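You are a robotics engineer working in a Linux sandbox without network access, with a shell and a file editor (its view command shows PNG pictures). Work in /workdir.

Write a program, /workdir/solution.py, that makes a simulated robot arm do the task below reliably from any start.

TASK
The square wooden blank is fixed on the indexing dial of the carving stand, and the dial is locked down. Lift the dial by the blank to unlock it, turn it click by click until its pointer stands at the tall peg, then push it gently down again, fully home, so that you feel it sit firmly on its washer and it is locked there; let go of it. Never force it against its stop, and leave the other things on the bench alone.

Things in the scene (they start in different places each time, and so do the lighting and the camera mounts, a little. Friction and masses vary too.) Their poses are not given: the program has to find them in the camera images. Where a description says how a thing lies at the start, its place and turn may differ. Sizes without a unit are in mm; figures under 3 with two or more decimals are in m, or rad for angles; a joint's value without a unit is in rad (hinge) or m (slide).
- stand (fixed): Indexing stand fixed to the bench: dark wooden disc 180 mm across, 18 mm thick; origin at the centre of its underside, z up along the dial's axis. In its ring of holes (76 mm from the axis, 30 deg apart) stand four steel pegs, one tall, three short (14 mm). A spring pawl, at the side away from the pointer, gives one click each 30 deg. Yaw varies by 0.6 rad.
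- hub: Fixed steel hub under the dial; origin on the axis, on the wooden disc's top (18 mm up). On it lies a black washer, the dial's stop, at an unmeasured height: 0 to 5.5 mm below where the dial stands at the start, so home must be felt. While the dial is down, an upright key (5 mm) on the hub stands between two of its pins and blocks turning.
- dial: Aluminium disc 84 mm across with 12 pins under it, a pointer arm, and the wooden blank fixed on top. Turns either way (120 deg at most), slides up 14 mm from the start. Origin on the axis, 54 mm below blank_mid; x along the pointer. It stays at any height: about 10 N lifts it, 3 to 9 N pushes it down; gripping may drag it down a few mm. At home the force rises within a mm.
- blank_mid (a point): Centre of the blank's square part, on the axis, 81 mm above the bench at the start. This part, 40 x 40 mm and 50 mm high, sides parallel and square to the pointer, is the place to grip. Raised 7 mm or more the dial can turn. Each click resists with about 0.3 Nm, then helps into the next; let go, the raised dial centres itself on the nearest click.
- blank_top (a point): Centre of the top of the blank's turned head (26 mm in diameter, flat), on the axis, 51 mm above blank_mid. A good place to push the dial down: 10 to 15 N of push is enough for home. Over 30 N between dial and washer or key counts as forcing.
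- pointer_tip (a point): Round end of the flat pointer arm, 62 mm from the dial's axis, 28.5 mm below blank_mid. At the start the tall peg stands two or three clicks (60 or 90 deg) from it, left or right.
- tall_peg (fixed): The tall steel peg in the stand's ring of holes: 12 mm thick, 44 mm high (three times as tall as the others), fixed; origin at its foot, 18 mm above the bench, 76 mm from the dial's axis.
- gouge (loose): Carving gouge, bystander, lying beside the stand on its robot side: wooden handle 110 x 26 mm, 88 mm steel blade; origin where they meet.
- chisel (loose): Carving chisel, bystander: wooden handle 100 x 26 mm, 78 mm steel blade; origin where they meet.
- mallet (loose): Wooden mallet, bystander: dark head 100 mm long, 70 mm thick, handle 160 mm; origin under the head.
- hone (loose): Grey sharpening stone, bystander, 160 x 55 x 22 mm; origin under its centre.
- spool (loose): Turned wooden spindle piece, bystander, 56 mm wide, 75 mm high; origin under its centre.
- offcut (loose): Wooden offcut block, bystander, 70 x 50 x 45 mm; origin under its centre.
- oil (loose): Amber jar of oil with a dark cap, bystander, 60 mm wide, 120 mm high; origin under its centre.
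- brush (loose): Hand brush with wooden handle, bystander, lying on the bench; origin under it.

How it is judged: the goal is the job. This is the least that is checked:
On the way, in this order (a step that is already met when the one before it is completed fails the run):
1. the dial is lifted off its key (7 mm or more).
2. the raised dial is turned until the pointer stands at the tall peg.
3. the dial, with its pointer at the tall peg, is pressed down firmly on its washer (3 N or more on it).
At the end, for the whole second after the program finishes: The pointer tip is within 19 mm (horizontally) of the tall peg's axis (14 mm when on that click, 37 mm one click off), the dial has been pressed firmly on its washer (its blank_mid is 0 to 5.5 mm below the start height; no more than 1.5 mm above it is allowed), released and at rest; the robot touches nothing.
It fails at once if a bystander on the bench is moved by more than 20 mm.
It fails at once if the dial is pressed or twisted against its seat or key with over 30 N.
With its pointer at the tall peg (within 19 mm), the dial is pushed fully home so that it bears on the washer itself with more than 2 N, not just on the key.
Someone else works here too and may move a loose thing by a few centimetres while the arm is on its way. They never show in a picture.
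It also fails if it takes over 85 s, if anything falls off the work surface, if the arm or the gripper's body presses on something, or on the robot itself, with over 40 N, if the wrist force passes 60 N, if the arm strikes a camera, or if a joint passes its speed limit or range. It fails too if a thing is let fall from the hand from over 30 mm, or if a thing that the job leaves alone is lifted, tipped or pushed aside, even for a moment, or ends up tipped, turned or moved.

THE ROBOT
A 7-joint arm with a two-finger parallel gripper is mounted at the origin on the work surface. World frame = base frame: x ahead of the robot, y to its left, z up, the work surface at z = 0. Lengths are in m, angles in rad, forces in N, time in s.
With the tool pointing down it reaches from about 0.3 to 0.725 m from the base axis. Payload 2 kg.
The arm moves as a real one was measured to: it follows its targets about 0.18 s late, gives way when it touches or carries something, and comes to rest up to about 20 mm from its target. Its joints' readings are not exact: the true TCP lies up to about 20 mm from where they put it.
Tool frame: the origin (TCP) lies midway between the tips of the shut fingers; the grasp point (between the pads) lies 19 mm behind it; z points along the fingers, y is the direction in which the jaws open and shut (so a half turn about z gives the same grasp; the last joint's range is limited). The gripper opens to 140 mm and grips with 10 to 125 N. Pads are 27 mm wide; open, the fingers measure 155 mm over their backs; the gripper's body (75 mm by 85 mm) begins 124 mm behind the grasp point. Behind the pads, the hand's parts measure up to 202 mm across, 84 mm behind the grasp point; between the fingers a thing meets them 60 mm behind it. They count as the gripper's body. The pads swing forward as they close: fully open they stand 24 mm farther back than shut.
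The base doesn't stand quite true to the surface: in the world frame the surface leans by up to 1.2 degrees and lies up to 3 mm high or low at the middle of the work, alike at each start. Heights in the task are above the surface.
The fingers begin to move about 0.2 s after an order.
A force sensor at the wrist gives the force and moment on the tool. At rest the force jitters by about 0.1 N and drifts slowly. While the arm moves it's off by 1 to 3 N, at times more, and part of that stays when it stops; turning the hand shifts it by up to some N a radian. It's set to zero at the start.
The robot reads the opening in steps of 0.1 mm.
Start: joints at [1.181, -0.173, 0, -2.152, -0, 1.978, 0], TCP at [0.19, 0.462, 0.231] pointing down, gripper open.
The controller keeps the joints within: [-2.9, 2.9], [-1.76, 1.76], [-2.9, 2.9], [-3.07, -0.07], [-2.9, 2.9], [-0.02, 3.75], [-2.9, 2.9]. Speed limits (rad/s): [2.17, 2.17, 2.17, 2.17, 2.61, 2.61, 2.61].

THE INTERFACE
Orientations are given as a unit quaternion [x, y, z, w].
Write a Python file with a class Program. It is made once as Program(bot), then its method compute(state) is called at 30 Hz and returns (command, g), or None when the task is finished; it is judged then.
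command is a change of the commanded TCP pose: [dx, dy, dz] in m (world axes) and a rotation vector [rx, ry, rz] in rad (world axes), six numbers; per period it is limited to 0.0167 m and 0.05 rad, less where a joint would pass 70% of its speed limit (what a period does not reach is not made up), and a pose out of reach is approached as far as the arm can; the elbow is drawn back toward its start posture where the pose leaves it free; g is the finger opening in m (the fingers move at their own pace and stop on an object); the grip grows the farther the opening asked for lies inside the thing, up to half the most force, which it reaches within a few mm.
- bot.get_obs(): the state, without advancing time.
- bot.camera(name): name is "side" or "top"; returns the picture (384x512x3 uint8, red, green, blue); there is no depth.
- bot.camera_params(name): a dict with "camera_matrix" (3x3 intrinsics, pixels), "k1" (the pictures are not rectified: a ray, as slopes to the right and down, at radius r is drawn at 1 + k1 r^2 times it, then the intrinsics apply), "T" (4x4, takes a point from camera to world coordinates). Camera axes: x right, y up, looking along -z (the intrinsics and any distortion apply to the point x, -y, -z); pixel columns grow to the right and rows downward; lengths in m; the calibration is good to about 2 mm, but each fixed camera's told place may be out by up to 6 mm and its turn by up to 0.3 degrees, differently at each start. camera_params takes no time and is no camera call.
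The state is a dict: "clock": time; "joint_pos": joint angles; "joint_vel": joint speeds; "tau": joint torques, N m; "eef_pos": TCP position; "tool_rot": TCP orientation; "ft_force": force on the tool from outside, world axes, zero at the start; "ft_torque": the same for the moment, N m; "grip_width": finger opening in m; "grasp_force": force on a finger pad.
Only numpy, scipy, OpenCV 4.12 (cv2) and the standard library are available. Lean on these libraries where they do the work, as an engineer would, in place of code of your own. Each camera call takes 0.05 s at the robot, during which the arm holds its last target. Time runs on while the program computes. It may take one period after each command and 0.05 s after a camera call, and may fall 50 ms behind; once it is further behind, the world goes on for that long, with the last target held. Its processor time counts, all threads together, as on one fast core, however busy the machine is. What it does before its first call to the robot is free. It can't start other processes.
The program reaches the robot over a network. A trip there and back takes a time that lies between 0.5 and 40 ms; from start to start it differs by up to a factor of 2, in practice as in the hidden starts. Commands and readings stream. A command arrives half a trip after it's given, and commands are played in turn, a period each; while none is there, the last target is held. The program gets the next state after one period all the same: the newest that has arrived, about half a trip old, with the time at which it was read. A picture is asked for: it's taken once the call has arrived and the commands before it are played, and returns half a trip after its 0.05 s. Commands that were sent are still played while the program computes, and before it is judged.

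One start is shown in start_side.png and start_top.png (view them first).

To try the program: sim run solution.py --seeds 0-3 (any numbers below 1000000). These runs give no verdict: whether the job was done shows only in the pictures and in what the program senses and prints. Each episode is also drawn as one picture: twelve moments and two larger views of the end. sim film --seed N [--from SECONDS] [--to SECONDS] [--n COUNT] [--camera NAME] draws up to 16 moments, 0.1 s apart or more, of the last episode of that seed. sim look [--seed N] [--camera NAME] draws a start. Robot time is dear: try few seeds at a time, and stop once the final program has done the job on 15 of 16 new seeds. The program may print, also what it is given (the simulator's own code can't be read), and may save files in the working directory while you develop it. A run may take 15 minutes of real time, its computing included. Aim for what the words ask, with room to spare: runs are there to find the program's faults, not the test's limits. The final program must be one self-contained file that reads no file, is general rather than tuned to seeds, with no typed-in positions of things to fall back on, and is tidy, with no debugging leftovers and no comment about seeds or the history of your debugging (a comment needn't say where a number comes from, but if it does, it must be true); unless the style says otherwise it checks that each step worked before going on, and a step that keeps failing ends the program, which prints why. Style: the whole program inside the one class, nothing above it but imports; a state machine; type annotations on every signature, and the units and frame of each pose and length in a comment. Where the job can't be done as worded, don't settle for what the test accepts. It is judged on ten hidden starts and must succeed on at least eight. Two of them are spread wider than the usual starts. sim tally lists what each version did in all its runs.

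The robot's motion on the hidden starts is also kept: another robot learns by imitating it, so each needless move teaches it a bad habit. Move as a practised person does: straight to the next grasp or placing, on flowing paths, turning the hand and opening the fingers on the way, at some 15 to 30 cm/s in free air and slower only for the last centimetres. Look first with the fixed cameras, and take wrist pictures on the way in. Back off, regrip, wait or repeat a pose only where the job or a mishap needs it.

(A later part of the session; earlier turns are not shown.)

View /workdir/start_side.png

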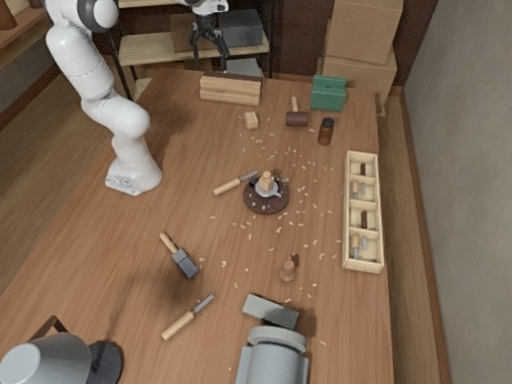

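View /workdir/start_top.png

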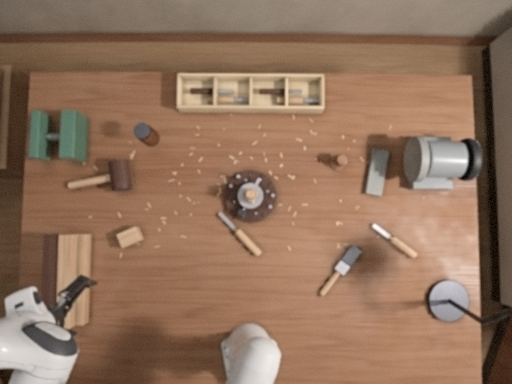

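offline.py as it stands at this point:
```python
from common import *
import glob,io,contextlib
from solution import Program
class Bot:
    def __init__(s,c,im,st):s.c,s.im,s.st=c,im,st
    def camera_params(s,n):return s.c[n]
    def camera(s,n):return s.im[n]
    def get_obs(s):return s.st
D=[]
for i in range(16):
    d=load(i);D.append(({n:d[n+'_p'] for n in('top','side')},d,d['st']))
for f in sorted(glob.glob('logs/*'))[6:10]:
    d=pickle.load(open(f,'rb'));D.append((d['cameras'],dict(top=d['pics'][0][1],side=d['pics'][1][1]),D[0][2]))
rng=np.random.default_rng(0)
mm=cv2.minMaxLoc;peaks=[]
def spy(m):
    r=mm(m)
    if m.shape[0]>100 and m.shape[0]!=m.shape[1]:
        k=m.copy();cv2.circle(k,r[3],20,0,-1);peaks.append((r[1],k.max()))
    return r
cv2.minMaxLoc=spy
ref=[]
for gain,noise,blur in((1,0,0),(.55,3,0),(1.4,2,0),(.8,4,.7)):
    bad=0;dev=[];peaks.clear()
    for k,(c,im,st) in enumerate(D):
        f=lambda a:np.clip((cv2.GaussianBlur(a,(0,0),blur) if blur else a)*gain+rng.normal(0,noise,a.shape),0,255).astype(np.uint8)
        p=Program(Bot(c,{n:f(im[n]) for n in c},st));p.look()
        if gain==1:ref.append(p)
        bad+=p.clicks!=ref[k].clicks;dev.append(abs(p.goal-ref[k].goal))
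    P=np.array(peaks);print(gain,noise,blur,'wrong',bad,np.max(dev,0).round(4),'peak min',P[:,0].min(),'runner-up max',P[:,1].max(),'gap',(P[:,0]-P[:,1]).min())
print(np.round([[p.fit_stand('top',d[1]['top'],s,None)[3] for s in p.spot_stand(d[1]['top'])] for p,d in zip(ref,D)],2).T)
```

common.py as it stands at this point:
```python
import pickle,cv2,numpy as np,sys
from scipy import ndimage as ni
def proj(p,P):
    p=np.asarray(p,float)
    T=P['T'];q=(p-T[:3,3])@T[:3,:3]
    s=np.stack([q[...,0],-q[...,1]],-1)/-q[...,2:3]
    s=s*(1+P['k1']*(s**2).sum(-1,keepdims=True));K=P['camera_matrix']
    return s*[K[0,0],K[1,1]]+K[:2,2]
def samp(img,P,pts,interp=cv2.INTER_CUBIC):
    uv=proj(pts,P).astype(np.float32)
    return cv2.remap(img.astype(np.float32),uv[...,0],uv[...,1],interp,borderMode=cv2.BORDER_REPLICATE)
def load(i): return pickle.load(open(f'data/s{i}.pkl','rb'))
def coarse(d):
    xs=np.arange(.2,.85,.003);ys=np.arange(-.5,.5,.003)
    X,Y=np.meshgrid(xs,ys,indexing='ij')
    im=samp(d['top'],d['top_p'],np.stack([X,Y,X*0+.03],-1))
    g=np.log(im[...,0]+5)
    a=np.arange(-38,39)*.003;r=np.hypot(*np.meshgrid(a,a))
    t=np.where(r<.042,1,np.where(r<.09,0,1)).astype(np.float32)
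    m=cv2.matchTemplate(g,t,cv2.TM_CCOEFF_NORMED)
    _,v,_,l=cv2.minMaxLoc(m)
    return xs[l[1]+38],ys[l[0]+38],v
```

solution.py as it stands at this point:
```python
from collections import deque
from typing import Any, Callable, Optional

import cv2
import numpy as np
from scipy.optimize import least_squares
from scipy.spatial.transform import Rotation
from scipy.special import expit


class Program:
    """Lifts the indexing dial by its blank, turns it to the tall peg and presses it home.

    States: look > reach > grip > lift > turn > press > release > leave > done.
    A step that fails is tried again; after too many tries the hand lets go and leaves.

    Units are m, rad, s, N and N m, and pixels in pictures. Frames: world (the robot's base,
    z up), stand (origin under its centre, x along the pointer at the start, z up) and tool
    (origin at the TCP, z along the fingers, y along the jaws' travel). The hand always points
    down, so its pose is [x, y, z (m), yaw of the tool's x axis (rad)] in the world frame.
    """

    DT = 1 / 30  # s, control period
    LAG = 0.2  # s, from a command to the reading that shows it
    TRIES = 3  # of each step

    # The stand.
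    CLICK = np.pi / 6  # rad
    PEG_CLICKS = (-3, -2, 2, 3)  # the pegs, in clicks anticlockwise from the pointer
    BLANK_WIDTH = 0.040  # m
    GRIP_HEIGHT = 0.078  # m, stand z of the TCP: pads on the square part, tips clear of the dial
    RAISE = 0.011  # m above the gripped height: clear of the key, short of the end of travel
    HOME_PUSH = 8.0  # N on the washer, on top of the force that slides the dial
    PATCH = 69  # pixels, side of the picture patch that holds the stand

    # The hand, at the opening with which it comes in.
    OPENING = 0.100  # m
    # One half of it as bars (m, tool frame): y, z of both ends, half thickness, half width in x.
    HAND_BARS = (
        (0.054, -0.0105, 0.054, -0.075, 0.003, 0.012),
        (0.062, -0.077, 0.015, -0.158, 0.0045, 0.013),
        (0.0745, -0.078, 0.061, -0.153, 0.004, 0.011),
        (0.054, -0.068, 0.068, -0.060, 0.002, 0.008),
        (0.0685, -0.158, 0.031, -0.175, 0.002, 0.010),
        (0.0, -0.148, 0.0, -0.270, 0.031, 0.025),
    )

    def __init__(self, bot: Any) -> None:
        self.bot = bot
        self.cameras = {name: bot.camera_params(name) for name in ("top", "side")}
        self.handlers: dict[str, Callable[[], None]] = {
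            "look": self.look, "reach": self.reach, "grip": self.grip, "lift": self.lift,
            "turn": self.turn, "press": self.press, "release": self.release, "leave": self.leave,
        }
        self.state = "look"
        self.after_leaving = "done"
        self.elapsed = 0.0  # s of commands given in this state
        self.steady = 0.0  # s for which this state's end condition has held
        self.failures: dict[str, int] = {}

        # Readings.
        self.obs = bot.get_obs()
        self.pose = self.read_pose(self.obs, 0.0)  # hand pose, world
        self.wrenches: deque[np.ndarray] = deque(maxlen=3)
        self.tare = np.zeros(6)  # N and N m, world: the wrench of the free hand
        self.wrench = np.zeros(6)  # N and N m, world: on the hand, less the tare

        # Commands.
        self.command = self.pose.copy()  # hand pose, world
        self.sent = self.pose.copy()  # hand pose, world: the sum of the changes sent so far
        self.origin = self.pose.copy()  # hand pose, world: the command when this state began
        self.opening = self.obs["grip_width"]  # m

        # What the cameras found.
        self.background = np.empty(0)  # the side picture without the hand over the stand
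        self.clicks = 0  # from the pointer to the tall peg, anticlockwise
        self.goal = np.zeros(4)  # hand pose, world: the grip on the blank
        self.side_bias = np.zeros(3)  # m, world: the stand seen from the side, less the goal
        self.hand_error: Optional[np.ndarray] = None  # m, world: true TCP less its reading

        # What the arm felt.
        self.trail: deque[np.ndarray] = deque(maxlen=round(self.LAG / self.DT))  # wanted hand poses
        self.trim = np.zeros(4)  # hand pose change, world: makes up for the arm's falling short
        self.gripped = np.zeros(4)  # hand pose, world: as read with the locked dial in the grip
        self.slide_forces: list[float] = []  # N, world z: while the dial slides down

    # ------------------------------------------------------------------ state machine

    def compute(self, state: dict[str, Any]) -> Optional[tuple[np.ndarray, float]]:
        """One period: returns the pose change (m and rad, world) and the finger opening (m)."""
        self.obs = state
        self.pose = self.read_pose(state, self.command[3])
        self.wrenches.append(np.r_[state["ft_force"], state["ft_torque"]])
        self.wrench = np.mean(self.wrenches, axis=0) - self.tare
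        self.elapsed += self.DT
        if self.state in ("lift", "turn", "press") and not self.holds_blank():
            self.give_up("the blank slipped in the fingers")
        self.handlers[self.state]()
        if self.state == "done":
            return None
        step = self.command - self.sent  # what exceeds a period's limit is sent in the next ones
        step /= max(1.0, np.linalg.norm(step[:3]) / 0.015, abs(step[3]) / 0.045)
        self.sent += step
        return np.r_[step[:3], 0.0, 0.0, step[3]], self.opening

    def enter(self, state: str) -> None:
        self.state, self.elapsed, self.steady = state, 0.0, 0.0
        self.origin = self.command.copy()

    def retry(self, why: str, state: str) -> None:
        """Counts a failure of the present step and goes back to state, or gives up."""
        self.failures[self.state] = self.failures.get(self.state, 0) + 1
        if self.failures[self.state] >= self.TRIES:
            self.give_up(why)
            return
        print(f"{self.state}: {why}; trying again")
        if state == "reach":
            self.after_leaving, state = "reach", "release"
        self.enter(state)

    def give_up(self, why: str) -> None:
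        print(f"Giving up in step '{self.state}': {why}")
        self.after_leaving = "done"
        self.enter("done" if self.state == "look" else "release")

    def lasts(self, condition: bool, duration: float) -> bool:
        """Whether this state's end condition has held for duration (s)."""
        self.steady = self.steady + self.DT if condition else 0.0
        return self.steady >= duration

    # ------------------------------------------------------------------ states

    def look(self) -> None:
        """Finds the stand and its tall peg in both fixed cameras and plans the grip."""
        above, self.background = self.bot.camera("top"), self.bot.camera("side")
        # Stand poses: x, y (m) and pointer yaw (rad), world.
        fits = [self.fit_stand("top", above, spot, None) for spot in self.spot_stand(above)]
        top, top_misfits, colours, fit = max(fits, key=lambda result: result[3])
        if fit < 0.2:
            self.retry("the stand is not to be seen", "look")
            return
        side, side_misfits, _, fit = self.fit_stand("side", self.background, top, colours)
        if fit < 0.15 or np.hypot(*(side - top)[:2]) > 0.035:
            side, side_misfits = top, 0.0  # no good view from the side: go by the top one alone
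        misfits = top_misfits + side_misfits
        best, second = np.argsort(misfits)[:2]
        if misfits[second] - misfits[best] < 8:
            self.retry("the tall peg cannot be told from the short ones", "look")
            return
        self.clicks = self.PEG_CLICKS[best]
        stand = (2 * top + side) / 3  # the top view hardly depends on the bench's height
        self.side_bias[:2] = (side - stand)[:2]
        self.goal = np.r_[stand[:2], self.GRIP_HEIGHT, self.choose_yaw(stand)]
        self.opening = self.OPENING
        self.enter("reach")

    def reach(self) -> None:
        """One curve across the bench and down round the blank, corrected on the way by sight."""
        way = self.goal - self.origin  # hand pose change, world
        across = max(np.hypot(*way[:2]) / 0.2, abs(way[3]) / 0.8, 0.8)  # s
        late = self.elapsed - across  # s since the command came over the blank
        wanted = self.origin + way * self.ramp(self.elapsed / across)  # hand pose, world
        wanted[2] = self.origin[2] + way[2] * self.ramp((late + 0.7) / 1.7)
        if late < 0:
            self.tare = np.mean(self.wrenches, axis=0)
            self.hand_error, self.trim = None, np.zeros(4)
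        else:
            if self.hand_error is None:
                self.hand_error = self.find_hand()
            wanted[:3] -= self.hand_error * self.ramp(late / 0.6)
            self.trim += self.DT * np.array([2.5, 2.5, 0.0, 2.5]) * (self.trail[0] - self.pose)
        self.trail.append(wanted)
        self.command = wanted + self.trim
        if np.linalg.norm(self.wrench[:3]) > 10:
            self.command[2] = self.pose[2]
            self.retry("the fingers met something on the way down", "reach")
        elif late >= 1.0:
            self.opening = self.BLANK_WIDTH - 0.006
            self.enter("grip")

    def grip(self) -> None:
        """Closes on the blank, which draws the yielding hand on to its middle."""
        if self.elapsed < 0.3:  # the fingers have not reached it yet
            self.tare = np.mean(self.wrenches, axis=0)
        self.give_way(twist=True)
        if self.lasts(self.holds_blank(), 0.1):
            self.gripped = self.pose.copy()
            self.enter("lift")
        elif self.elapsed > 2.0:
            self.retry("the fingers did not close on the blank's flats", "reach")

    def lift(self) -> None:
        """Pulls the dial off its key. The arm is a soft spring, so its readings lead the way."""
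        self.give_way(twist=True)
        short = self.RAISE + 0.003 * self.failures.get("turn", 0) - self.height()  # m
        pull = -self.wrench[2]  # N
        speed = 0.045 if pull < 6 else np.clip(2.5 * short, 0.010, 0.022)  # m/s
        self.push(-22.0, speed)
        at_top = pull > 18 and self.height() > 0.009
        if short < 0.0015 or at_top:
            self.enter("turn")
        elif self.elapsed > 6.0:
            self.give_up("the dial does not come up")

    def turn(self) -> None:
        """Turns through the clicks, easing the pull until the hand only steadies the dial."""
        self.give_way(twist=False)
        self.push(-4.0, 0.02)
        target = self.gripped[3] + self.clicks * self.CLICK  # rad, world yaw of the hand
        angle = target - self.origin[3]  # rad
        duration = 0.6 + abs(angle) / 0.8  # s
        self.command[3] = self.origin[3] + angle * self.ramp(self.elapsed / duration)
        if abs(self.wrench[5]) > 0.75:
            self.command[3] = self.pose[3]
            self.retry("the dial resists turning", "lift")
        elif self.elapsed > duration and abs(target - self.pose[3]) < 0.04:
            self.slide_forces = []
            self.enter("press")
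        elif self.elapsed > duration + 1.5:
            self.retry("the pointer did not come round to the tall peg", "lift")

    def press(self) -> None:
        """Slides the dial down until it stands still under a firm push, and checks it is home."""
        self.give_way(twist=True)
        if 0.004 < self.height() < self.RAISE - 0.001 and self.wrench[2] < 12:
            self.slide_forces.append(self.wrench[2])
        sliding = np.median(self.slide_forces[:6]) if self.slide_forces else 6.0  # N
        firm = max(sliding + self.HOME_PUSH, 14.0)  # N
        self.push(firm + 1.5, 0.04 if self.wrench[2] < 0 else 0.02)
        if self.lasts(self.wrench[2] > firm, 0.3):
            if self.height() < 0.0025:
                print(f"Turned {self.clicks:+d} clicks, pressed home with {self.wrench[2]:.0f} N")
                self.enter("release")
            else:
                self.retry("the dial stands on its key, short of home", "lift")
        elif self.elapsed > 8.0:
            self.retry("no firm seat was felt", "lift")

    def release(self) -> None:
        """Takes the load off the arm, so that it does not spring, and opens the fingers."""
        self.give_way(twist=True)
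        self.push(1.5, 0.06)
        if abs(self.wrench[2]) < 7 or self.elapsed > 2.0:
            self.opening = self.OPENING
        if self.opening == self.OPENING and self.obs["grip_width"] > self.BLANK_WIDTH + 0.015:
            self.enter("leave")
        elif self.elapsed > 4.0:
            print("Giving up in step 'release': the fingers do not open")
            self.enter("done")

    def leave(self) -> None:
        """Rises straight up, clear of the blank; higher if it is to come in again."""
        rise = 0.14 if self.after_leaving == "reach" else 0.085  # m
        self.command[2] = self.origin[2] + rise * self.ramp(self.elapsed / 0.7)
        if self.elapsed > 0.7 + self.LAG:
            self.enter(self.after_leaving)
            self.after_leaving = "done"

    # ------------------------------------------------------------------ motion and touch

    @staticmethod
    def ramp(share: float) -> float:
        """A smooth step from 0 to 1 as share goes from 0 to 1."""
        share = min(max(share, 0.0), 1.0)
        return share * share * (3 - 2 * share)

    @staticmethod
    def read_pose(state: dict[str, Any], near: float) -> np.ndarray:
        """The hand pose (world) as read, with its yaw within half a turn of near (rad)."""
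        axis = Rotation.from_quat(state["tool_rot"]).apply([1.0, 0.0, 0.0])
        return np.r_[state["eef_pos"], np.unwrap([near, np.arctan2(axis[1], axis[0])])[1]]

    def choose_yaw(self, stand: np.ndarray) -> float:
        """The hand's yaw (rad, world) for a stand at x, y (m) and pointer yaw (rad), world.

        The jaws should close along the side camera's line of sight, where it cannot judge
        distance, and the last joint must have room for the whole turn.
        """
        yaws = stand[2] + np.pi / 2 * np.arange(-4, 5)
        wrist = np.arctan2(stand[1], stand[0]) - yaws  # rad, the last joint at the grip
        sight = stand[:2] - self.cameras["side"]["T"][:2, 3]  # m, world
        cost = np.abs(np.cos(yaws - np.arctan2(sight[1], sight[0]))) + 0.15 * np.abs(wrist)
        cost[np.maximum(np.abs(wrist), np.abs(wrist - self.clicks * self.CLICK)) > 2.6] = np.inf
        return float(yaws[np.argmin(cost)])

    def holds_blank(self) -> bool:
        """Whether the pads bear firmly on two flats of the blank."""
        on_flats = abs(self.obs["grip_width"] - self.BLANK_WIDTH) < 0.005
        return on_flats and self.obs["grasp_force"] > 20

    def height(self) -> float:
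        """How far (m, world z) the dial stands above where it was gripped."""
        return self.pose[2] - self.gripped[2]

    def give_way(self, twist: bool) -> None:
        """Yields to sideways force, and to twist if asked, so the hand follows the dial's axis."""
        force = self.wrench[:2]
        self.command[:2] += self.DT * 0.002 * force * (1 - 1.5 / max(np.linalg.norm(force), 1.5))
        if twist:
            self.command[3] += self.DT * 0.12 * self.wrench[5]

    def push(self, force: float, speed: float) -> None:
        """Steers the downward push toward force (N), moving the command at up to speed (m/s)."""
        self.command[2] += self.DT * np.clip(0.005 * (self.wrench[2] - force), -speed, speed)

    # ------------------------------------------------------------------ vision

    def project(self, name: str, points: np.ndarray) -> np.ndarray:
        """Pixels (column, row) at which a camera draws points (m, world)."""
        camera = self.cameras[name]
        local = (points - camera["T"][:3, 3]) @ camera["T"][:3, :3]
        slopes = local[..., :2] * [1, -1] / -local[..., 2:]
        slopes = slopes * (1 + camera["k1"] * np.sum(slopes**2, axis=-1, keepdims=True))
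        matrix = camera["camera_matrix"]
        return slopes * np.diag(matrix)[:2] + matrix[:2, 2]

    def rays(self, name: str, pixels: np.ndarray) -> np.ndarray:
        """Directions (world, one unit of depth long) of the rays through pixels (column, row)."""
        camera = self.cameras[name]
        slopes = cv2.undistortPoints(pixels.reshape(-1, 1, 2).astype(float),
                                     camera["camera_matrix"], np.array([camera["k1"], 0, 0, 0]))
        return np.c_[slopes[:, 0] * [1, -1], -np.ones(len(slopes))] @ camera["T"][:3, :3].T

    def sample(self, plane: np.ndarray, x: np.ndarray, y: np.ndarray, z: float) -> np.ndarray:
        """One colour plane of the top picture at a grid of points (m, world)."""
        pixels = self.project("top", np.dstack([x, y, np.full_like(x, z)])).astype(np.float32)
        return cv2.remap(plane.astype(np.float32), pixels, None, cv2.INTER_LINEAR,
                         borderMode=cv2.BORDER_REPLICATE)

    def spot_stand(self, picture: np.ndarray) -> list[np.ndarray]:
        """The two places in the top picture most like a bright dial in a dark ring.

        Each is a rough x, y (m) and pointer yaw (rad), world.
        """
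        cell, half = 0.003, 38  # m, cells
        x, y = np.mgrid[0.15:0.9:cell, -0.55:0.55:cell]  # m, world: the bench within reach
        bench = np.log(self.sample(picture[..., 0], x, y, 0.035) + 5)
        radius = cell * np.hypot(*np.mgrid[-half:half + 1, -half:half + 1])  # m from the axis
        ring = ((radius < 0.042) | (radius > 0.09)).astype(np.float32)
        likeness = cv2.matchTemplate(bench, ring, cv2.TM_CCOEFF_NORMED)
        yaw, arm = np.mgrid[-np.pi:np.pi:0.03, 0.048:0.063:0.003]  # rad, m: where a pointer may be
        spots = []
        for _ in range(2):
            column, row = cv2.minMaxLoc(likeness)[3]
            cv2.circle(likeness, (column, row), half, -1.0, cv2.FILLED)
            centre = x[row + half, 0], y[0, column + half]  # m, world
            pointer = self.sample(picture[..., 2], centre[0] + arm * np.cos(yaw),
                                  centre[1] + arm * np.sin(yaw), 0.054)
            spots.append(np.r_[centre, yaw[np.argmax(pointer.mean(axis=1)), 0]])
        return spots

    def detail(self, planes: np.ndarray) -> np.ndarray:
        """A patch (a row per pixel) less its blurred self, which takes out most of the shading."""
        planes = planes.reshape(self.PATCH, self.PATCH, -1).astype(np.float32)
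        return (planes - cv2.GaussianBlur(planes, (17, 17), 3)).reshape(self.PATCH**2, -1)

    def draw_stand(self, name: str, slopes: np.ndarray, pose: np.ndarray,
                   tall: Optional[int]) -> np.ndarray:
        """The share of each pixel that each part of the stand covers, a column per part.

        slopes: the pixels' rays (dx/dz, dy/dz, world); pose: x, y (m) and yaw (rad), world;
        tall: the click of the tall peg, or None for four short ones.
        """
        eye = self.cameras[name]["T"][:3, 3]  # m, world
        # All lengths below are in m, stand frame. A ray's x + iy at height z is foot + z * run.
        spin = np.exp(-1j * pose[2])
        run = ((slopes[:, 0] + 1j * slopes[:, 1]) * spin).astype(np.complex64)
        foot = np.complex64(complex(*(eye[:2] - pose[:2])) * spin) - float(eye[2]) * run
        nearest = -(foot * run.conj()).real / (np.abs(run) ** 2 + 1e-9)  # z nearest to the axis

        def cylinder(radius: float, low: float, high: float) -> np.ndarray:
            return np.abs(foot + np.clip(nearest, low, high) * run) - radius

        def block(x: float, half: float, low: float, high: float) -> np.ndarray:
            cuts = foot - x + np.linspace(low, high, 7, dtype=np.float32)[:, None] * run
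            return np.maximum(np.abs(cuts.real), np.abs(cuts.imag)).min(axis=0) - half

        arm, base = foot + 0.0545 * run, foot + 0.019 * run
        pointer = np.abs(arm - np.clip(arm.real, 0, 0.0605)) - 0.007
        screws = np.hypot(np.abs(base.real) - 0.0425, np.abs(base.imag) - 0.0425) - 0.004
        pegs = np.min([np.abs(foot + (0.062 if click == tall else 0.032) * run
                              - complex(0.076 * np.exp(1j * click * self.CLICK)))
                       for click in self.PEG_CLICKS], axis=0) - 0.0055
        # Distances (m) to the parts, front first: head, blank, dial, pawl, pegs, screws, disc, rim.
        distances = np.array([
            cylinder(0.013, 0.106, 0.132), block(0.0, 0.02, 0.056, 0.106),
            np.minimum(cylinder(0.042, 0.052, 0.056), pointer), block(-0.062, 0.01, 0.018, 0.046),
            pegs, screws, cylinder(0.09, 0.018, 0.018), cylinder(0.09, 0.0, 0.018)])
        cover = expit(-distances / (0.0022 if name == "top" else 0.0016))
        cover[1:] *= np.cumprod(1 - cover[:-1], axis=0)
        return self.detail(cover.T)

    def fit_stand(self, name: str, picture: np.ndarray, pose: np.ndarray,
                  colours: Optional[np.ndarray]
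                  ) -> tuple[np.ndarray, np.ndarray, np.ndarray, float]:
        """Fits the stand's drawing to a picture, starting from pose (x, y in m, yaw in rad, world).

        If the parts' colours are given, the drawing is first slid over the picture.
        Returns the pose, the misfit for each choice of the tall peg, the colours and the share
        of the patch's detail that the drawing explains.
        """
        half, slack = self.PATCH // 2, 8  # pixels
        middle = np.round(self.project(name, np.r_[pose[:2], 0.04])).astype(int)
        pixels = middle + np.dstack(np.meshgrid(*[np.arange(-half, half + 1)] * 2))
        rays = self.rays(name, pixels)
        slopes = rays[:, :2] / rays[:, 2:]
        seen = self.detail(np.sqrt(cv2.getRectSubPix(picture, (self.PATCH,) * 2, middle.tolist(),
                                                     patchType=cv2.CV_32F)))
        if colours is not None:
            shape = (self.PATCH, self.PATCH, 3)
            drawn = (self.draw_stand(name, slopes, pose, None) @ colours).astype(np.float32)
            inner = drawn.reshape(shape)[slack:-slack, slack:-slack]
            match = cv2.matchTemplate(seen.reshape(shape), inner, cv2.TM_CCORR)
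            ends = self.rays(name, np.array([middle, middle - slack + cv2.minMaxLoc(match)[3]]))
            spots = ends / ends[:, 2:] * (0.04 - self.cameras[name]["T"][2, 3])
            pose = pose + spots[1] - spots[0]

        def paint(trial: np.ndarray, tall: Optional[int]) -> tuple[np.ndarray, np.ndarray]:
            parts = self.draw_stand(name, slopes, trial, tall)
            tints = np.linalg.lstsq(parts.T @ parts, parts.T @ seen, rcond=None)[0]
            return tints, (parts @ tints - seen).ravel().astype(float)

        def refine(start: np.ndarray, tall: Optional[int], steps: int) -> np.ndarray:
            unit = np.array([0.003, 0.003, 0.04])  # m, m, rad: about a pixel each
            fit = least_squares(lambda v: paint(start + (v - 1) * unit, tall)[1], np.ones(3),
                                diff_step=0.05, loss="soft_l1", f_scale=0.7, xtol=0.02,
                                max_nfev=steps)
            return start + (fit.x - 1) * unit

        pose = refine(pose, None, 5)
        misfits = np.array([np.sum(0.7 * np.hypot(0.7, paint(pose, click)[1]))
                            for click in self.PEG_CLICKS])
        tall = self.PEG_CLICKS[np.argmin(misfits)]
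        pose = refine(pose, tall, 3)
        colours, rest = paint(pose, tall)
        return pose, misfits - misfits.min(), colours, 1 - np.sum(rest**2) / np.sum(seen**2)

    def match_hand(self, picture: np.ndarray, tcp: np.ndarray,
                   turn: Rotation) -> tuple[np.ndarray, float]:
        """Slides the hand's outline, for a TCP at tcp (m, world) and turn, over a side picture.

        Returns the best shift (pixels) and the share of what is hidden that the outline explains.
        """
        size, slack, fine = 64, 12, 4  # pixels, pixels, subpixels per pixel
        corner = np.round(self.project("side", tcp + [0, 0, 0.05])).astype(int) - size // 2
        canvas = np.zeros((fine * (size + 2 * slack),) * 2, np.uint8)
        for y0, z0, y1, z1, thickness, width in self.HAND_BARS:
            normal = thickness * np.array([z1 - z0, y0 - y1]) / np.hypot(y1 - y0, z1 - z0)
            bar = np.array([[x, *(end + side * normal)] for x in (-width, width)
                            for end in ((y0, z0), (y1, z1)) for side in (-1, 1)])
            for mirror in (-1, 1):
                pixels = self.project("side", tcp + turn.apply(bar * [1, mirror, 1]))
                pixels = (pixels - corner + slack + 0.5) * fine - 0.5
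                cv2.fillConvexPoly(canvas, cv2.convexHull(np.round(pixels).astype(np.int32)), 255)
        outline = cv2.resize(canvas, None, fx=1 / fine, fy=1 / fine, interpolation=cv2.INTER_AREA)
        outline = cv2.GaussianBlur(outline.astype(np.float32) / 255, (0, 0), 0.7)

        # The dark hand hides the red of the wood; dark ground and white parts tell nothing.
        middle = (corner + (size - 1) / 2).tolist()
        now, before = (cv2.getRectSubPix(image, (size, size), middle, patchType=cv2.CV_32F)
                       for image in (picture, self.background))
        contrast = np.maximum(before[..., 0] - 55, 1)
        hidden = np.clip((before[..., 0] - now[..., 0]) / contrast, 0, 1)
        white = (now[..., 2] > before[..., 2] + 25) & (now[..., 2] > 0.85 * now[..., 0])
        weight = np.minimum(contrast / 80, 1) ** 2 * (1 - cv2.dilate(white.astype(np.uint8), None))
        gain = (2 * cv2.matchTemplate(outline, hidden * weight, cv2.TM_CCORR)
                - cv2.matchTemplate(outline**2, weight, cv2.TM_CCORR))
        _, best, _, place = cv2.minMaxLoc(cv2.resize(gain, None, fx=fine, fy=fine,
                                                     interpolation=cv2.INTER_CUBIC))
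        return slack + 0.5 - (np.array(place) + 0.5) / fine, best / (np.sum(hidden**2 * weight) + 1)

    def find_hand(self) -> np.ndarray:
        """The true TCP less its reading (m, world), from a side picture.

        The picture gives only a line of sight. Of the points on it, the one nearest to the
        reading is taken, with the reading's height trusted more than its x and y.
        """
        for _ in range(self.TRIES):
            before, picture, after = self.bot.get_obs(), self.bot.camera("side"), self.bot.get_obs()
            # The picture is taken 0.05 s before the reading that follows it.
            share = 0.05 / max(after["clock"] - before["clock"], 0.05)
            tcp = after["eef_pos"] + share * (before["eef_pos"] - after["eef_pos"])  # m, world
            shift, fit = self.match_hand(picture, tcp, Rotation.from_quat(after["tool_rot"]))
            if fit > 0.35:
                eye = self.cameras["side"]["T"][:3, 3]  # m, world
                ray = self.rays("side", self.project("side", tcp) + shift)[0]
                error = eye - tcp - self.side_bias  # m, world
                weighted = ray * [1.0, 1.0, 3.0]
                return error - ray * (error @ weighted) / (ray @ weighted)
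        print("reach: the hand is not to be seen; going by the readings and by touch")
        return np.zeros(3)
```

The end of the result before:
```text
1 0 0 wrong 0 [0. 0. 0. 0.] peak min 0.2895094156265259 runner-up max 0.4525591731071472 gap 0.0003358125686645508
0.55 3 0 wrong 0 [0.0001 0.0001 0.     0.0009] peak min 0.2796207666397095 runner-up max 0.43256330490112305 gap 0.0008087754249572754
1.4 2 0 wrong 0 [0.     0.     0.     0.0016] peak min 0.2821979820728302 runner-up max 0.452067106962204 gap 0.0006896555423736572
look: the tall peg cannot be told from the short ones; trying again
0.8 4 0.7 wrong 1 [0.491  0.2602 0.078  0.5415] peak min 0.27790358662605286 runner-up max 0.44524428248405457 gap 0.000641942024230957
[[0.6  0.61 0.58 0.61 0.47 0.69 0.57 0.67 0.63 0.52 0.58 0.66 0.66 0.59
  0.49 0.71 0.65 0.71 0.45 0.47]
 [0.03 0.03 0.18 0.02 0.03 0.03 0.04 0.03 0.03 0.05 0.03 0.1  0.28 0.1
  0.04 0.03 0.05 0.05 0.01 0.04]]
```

```bash
cd /workdir; cat > yawchk.py <<'E'
exec(open('offline.py').read().split('mm=cv2')[0])
np.set_printoptions(precision=2,suppress=True,linewidth=200)
out=[]
for c,im,st in D:
    p=Program(Bot(c,im,st));s=p.spot_stand(im['top'])[0];t=p.fit_stand('top',im['top'],s,None)[0]
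    row=[np.hypot(*(s-t)[:2])*1e3]
    def ring(cx,r,da=0):
        yaw,arm=np.meshgrid(np.arange(-np.pi,np.pi,.03),r,indexing='ij')
        return yaw[:,0],np.log(5+p.sample(im['top'][...,2],cx[0]+arm*np.cos(yaw+da),cx[1]+arm*np.sin(yaw+da),.054))
    for cx in (s,t):
      r=np.arange(.048,.063,.003);y,A=ring(cx,r);B=np.maximum(ring(cx,r,.28)[1],ring(cx,r,-.28)[1])
      for sc in (A.mean(1)-np.median(A),(A-B).mean(1),(A-B).min(1)):
        near=abs(np.angle(np.exp(1j*(y-t[2]))))<.25;row.append(sc[~near].max()/sc[near].max())
    out.append(row)
print(np.array(out).T)
E
python yawchk.py
```

```text
[[0.34 4.17 3.57 2.59 5.28 3.74 4.23 3.36 4.45 2.09 4.83 5.71 1.92 2.06 2.42 3.04 1.86 3.29 4.68 3.33]
 [0.56 0.61 0.52 0.52 0.46 0.5  0.6  0.46 0.62 0.36 0.49 0.67 0.35 0.46 0.97 0.48 0.48 0.5  0.58 0.48]
 [0.53 0.61 0.61 0.4  0.53 0.65 0.61 0.6  0.67 0.46 0.77 0.5  0.4  0.52 0.72 0.43 0.49 0.55 0.58 0.54]
 [0.3  0.42 0.52 0.33 0.38 0.61 0.28 0.62 0.42 0.33 0.67 0.12 0.31 0.32 0.47 0.22 0.35 0.42 0.13 0.26]
 [0.55 0.63 0.53 0.57 0.5  0.52 0.56 0.47 0.59 0.33 0.51 0.81 0.35 0.42 0.98 0.48 0.55 0.54 0.62 0.42]
 [0.53 0.57 0.61 0.47 0.45 0.6  0.56 0.62 0.64 0.46 0.66 0.58 0.37 0.54 0.69 0.43 0.48 0.53 0.55 0.47]
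 [0.27 0.39 0.58 0.32 0.26 0.28 0.3  0.57 0.2  0.19 0.32 0.37 0.3  0.28 0.49 0.25 0.24 0.39 0.32 0.31]]
```

```bash
cd /workdir; python - <<'E'
s=open('solution.py').read()
a=s.index("    def spot_stand(");b=s.index("    def detail(")
s=s[:a]+'''    def spot_stand(self, picture: np.ndarray) -> list[np.ndarray]:
        """Rough stand poses to try, from the top picture: x, y (m) and pointer yaw (rad), world.

        They are the two places most like a bright dial in a dark ring, each with two yaws.
        """
        cell, half = 0.003, 38  # m, cells
        x, y = np.mgrid[0.15:0.9:cell, -0.55:0.55:cell]  # m, world: the bench within reach
        bench = np.log(self.sample(picture[..., 0], x, y, 0.035) + 5)
        radius = cell * np.hypot(*np.mgrid[-half:half + 1, -half:half + 1])  # m from the axis
        ring = ((radius < 0.042) | (radius > 0.09)).astype(np.float32)
        likeness = cv2.matchTemplate(bench, ring, cv2.TM_CCOEFF_NORMED)
        spots = []
        for _ in range(2):
            column, row = cv2.minMaxLoc(likeness)[3]
            cv2.circle(likeness, (column, row), half, -1.0, cv2.FILLED)
            centre = np.array([x[row + half, 0], y[0, column + half]])  # m, world
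            spots += [np.r_[centre, yaw] for yaw in self.spot_pointer(picture, centre)]
        return spots

    def spot_pointer(self, picture: np.ndarray, centre: np.ndarray) -> np.ndarray:
        """Yaws (rad, world) of the two clearest bright spokes round centre (x, y in m, world)."""
        yaw, radius = np.mgrid[-np.pi:np.pi:np.pi / 100, 0.048:0.063:0.003]  # rad, m
        blue = np.log(self.sample(picture[..., 2], centre[0] + radius * np.cos(yaw),
                                  centre[1] + radius * np.sin(yaw), 0.054) + 5)
        beside = np.maximum(np.roll(blue, 9, axis=0), np.roll(blue, -9, axis=0))
        spoke = (blue - beside).min(axis=1)
        peaks = np.flatnonzero(spoke == maximum_filter1d(spoke, 19, mode="wrap"))
        return yaw[peaks[np.argsort(-spoke[peaks])[:2]], 0]

'''+s[b:]
s=s.replace("from scipy.optimize","from scipy.ndimage import maximum_filter1d\nfrom scipy.optimize")
open('solution.py','w').write(s)
E
OMP_NUM_THREADS=1 OPENBLAS_NUM_THREADS=1 python offline.py | cut -c1-130; awk 'length>100' solution.py
```

```text
1 0 0 wrong 0 [0. 0. 0. 0.] peak min 0.2895094156265259 runner-up max 0.4525591731071472 gap 0.0003358125686645508
0.55 3 0 wrong 0 [0.0001 0.0001 0.     0.0009] peak min 0.2796207666397095 runner-up max 0.43256330490112305 gap 0.000808775424957
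1.4 2 0 wrong 0 [0.     0.     0.     0.0016] peak min 0.2821979820728302 runner-up max 0.452067106962204 gap 0.000689655542373657
0.8 4 0.7 wrong 0 [0.0001 0.0002 0.     0.0024] peak min 0.27790358662605286 runner-up max 0.44524428248405457 gap 0.0006419420242
[[0.6  0.61 0.58 0.61 0.47 0.69 0.57 0.67 0.63 0.52 0.58 0.66 0.66 0.59
  0.49 0.71 0.65 0.71 0.45 0.47]
 [0.34 0.35 0.43 0.3  0.25 0.38 0.3  0.46 0.29 0.27 0.26 0.33 0.47 0.4
  0.25 0.35 0.33 0.41 0.22 0.34]
 [0.03 0.05 0.18 0.02 0.03 0.03 0.02 0.03 0.03 0.03 0.05 0.1  0.27 0.1
  0.05 0.03 0.05 0.04 0.01 0.04]
 [0.03 0.03 0.13 0.02 0.03 0.02 0.04 0.01 0.02 0.04 0.04 0.1  0.28 0.22
  0.07 0.04 0.05 0.04 0.02 0.02]]
```

```bash
cd /workdir; sim run solution.py --seeds 2000-2007 | tee r1.txt | grep -v -e printed: 
cat > ends.py <<'E'
from common import *
import re,subprocess
from solution import Program
d=load(3)
class Bot:
    def camera_params(s,n):return d[n+'_p']
    def get_obs(s):return d['st']
p=Program(Bot());T=[]
for seed,f in re.findall(r'seed (\d+) drawn, picture: (\S+)',open(sys.argv[1]).read()):
    lk=lambda c:cv2.imread(subprocess.run(['sim','look','--seed',seed,'--camera',c],capture_output=True,text=True).stdout.split()[-1])
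    s=p.spot_stand(lk('top')[...,::-1].copy())[0];u,v=p.project('side',np.r_[s[:2],.05]).astype(int)
    end=cv2.resize(cv2.imread(f)[675:,600:],(2048,1536),interpolation=cv2.INTER_CUBIC);st=cv2.resize(lk('side'),(2048,1536),interpolation=cv2.INTER_CUBIC)
    for im,n in((st,' start'),(end,' end')):
        c=(255*np.clip(im[4*v-170:4*v+170,4*u-180:4*u+180]/220,0,1)**.8).astype(np.uint8);cv2.putText(c,seed+n,(4,16),0,.55,(255,255,255));T.append(c)
cv2.imwrite('m.png',np.vstack([np.hstack(T[j:j+4]) for j in range(0,len(T),4)]))
E
python ends.py r1.txt
```

View /workdir/m.png

```text
seed 2000: ran (13.96 s, 0.19 s of it while the program computed)
  peaks (forces smoothed over 0.04 s; joint_speed as a share of its limit): {'wrist_N': 16.8, 'joint_speed': 0.32}
    Turned +2 clicks, pressed home with 16 N
seed 2001: ran (14.41 s, 0.18 s of it while the program computed)
  peaks (forces smoothed over 0.04 s; joint_speed as a share of its limit): {'wrist_N': 16.58, 'joint_speed': 0.37}
    Turned +3 clicks, pressed home with 17 N
seed 2002: ran (13.4 s, 0.2 s of it while the program computed)
  peaks (forces smoothed over 0.04 s; joint_speed as a share of its limit): {'wrist_N': 17.14, 'joint_speed': 0.36}
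    Turned -3 clicks, pressed home with 17 N
seed 2003: ran (13.63 s, 0.21 s of it while the program computed)
  peaks (forces smoothed over 0.04 s; joint_speed as a share of its limit): {'wrist_N': 15.64, 'joint_speed': 0.35}
    Turned -3 clicks, pressed home with 15 N
seed 2004: ran (14.44 s, 0.18 s of it while the program computed)
  peaks (forces smoothed over 0.04 s; joint_speed as a share of its limit): {'wrist_N': 16.37, 'joint_speed': 0.31}
    Turned +2 clicks, pressed home with 16 N
seed 2005: ran (14.3 s, 0.19 s of it while the program computed)
  peaks (forces smoothed over 0.04 s; joint_speed as a share of its limit): {'wrist_N': 16.95, 'joint_speed': 0.32}
    Turned +2 clicks, pressed home with 16 N
seed 2006: ran (14.08 s, 0.18 s of it while the program computed)
  peaks (forces smoothed over 0.04 s; joint_speed as a share of its limit): {'wrist_N': 16.45, 'joint_speed': 0.32}
    Turned +2 clicks, pressed home with 16 N
seed 2007: ran (13.85 s, 0.2 s of it while the program computed)
  peaks (forces smoothed over 0.04 s; joint_speed as a share of its limit): {'wrist_N': 16.77, 'joint_speed': 0.32}
    Turned +2 clicks, pressed home with 16 N
seed 2000 drawn, picture: /workdir/pics/film_43_2000.png
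seed 2001 drawn, picture: /workdir/pics/film_43_2001.png
seed 2002 drawn, picture: /workdir/pics/film_43_2002.png
seed 2003 drawn, picture: /workdir/pics/film_43_2003.png
seed 2004 drawn, picture: /workdir/pics/film_43_2004.png
seed 2005 drawn, picture: /workdir/pics/film_43_2005.png
seed 2006 drawn, picture: /workdir/pics/film_43_2006.png
seed 2007 drawn, picture: /workdir/pics/film_43_2007.png
8 run
```

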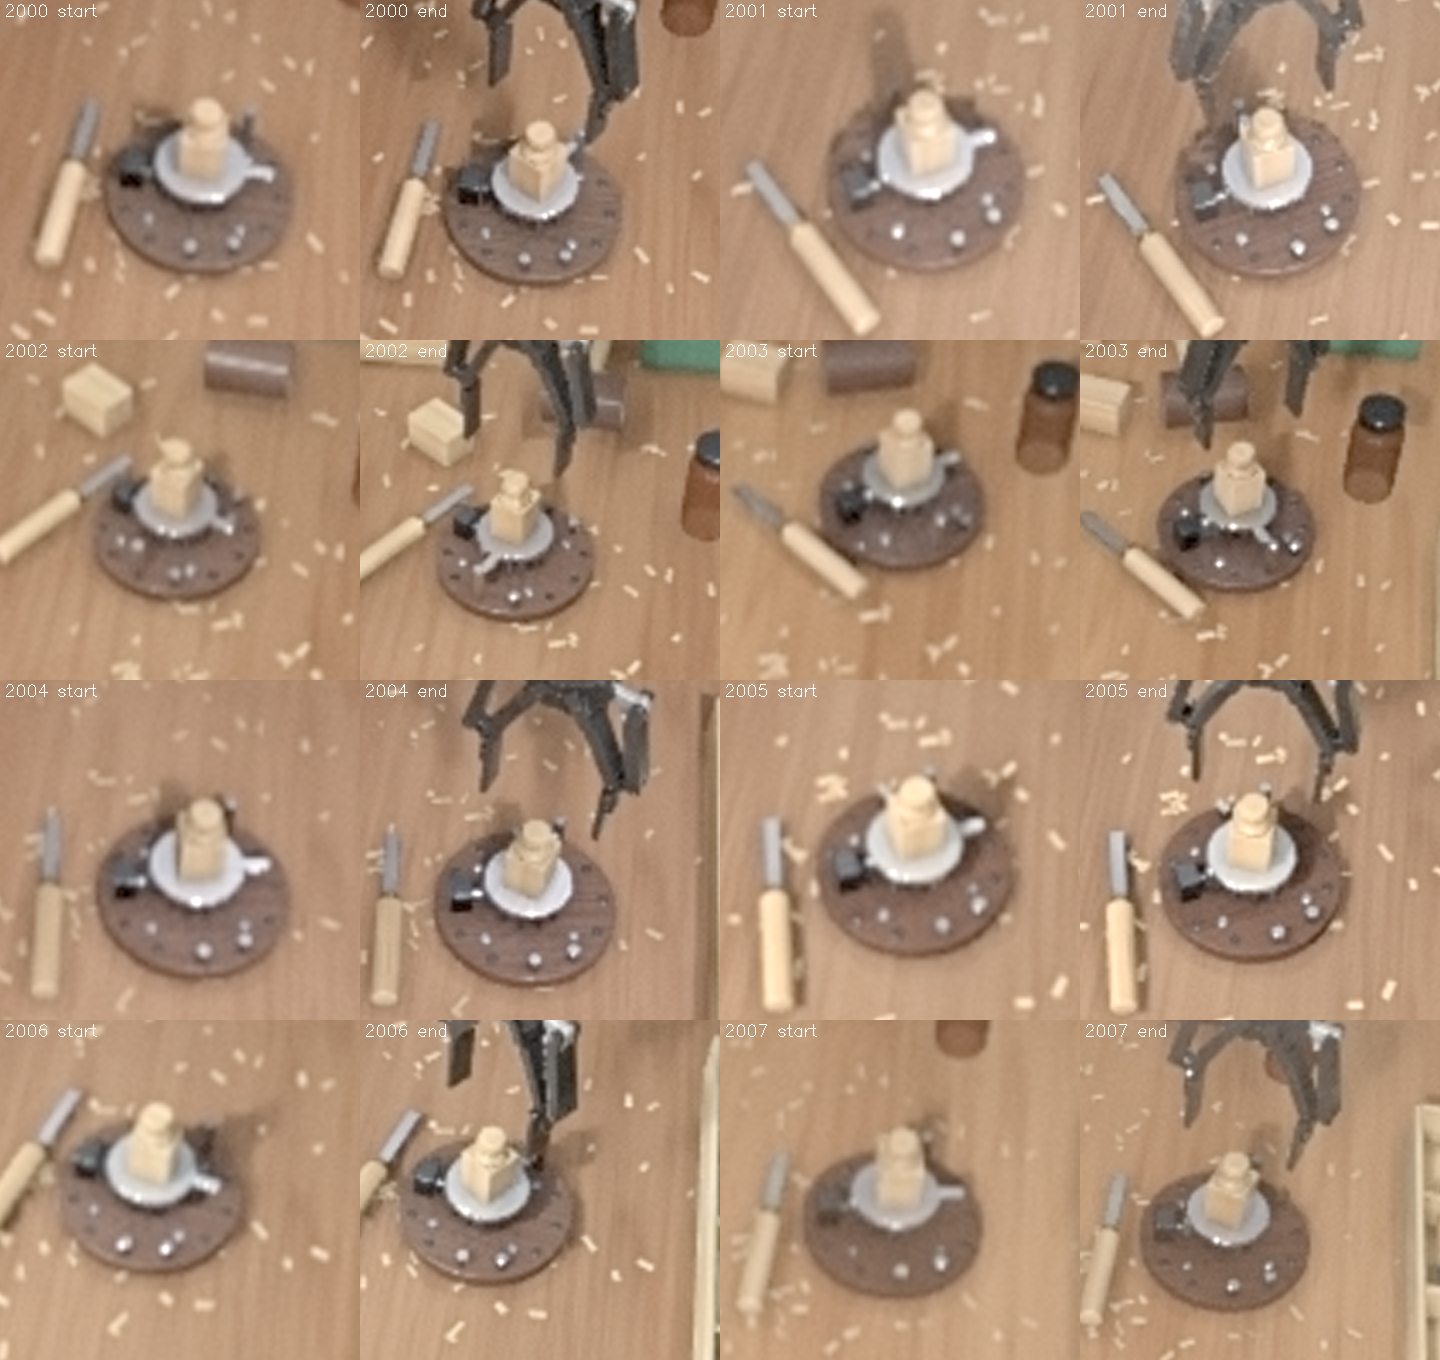

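```bash
cd /workdir; sim run solution.py --seeds 2008-2015 | tee r2.txt | grep -v -e printed: -e drawn; python ends.py r2.txt; sim tally | tail -25; cp $(grep -o '/workdir/pics/film.*2011.png' r2.txt) f.png
```

View /workdir/m.png

View /workdir/f.png

```text
seed 2008: ran (13.03 s, 0.2 s of it while the program computed)
  peaks (forces smoothed over 0.04 s; joint_speed as a share of its limit): {'wrist_N': 17.01, 'joint_speed': 0.32}
    Turned +2 clicks, pressed home with 17 N
seed 2009: ran (13.9 s, 0.18 s of it while the program computed)
  peaks (forces smoothed over 0.04 s; joint_speed as a share of its limit): {'wrist_N': 17.12, 'joint_speed': 0.36}
    Turned +3 clicks, pressed home with 17 N
seed 2010: ran (13.54 s, 0.17 s of it while the program computed)
  peaks (forces smoothed over 0.04 s; joint_speed as a share of its limit): {'wrist_N': 17.17, 'joint_speed': 0.33}
    Turned -2 clicks, pressed home with 17 N
seed 2011: ran (14.97 s, 0.19 s of it while the program computed)
  peaks (forces smoothed over 0.04 s; joint_speed as a share of its limit): {'wrist_N': 17.13, 'joint_speed': 0.36}
    Turned +3 clicks, pressed home with 17 N
seed 2012: ran (15.62 s, 0.19 s of it while the program computed)
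  peaks (forces smoothed over 0.04 s; joint_speed as a share of its limit): {'wrist_N': 15.7, 'joint_speed': 0.32}
    Turned -2 clicks, pressed home with 16 N
seed 2013: ran (13.94 s, 0.18 s of it while the program computed)
  peaks (forces smoothed over 0.04 s; joint_speed as a share of its limit): {'wrist_N': 16.48, 'joint_speed': 0.32}
    Turned +2 clicks, pressed home with 16 N
seed 2014: ran (13.55 s, 0.16 s of it while the program computed)
  peaks (forces smoothed over 0.04 s; joint_speed as a share of its limit): {'wrist_N': 15.61, 'joint_speed': 0.32}
    Turned -2 clicks, pressed home with 15 N
seed 2015: ran (13.77 s, 0.16 s of it while the program computed)
  peaks (forces smoothed over 0.04 s; joint_speed as a share of its limit): {'wrist_N': 17.31, 'joint_speed': 0.32}
    Turned -2 clicks, pressed home with 17 N
8 run
version 1, grab.py: 2 runs, on seeds 0-1; peak wrist force 0 N, highest fall 0 mm, largest shift of a thing to be left alone 0 mm
version 2, grab.py: 14 runs, on seeds 2-15; peak wrist force 0 N, highest fall 0 mm, largest shift of a thing to be left alone 0 mm
version 3, probe.py: 4 runs, on seeds 1-4; peak wrist force 1 N, highest fall 0 mm, largest shift of a thing to be left alone 0 mm
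version 4, dev.py: 2 runs, on seeds 1-2; peak wrist force 23 N, highest fall 0 mm, largest shift of a thing to be left alone 0 mm
version 5, dev.py: 8 runs, on seeds 3-6,100-103; peak wrist force 17 N, highest fall 0 mm, largest shift of a thing to be left alone 0 mm
version 6, f1.py: 1 runs, on seeds 101; peak wrist force 17 N, highest fall 0 mm, largest shift of a thing to be left alone 0 mm
version 7, f2.py: 1 runs, on seeds 101; peak wrist force 10 N, highest fall 0 mm, largest shift of a thing to be left alone 0 mm
version 8, f2.py: 1 runs, on seeds 101; peak wrist force 19 N, highest fall 0 mm, largest shift of a thing to be left alone 0 mm
version 9, dev.py: 1 runs, on seeds 14; peak wrist force 17 N, highest fall 0 mm, largest shift of a thing to be left alone 0 mm
version 10, f2.py: 1 runs, on seeds 101; peak wrist force 17 N, highest fall 0 mm, largest shift of a thing to be left alone 0 mm
version 11, solution.py as it stands: 16 runs, on seeds 2000-2015; peak wrist force 17 N, highest fall 0 mm, largest shift of a thing to be left alone 0 mm
```

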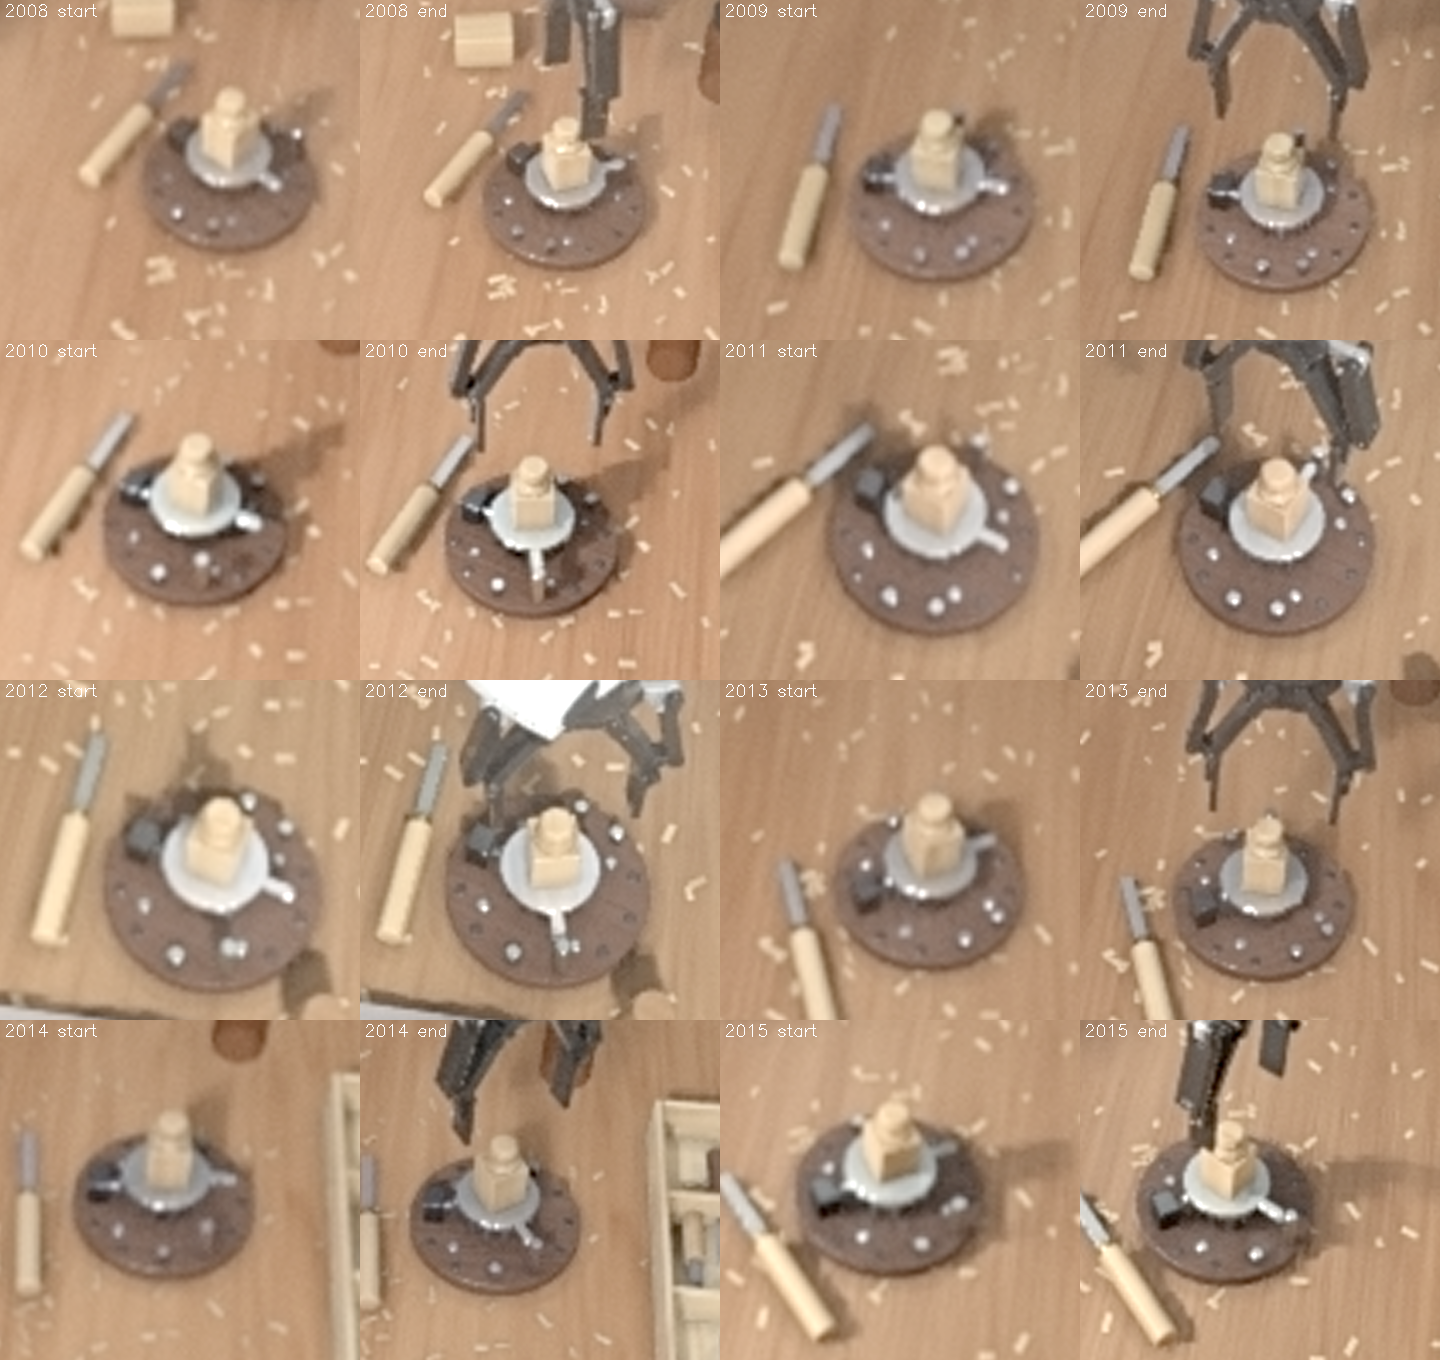

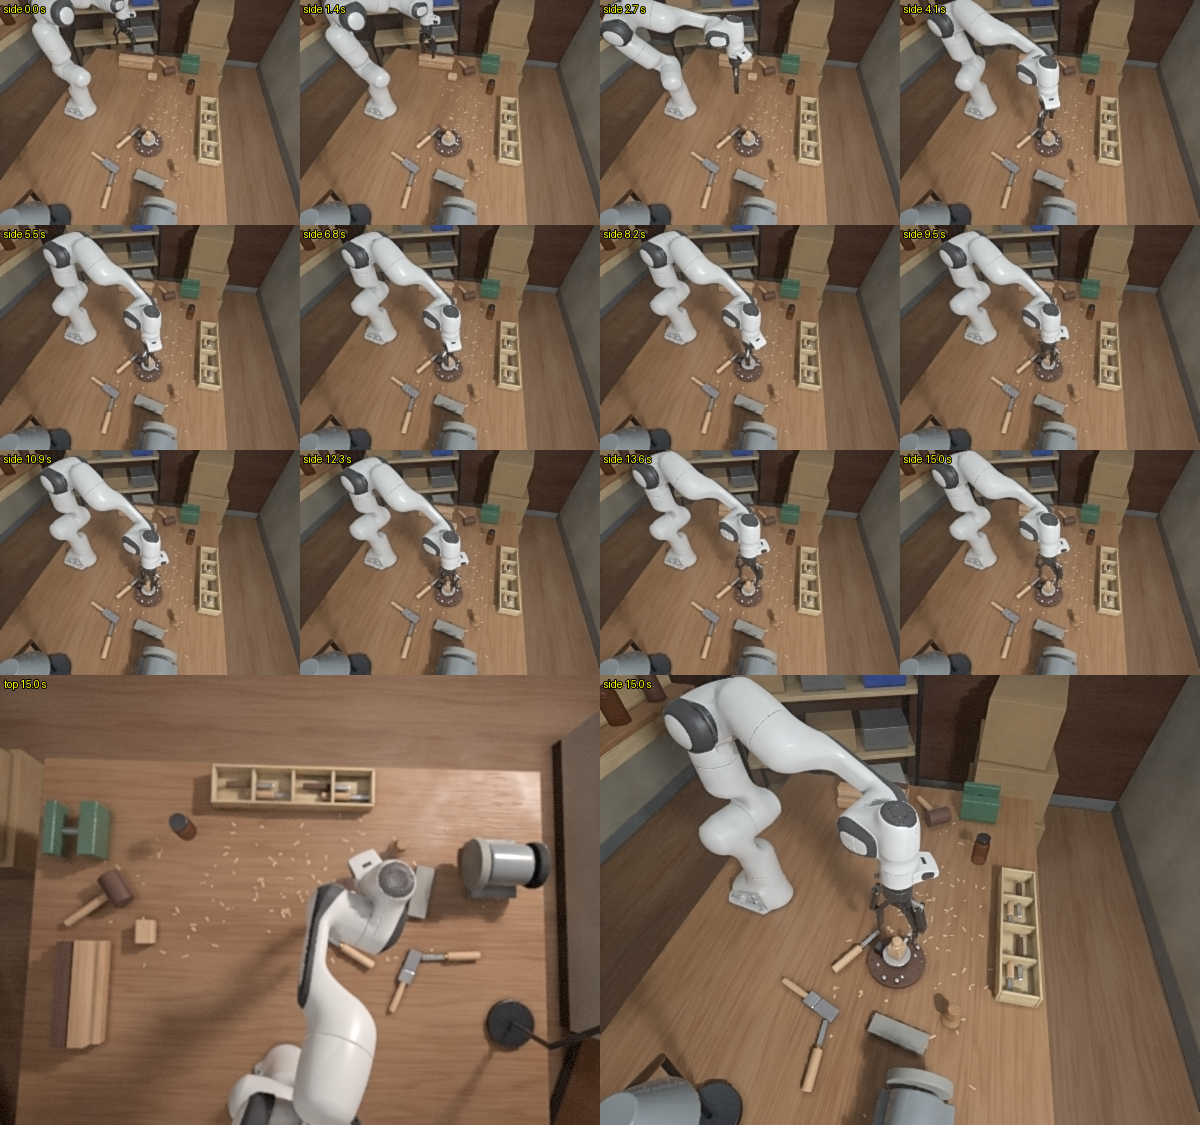

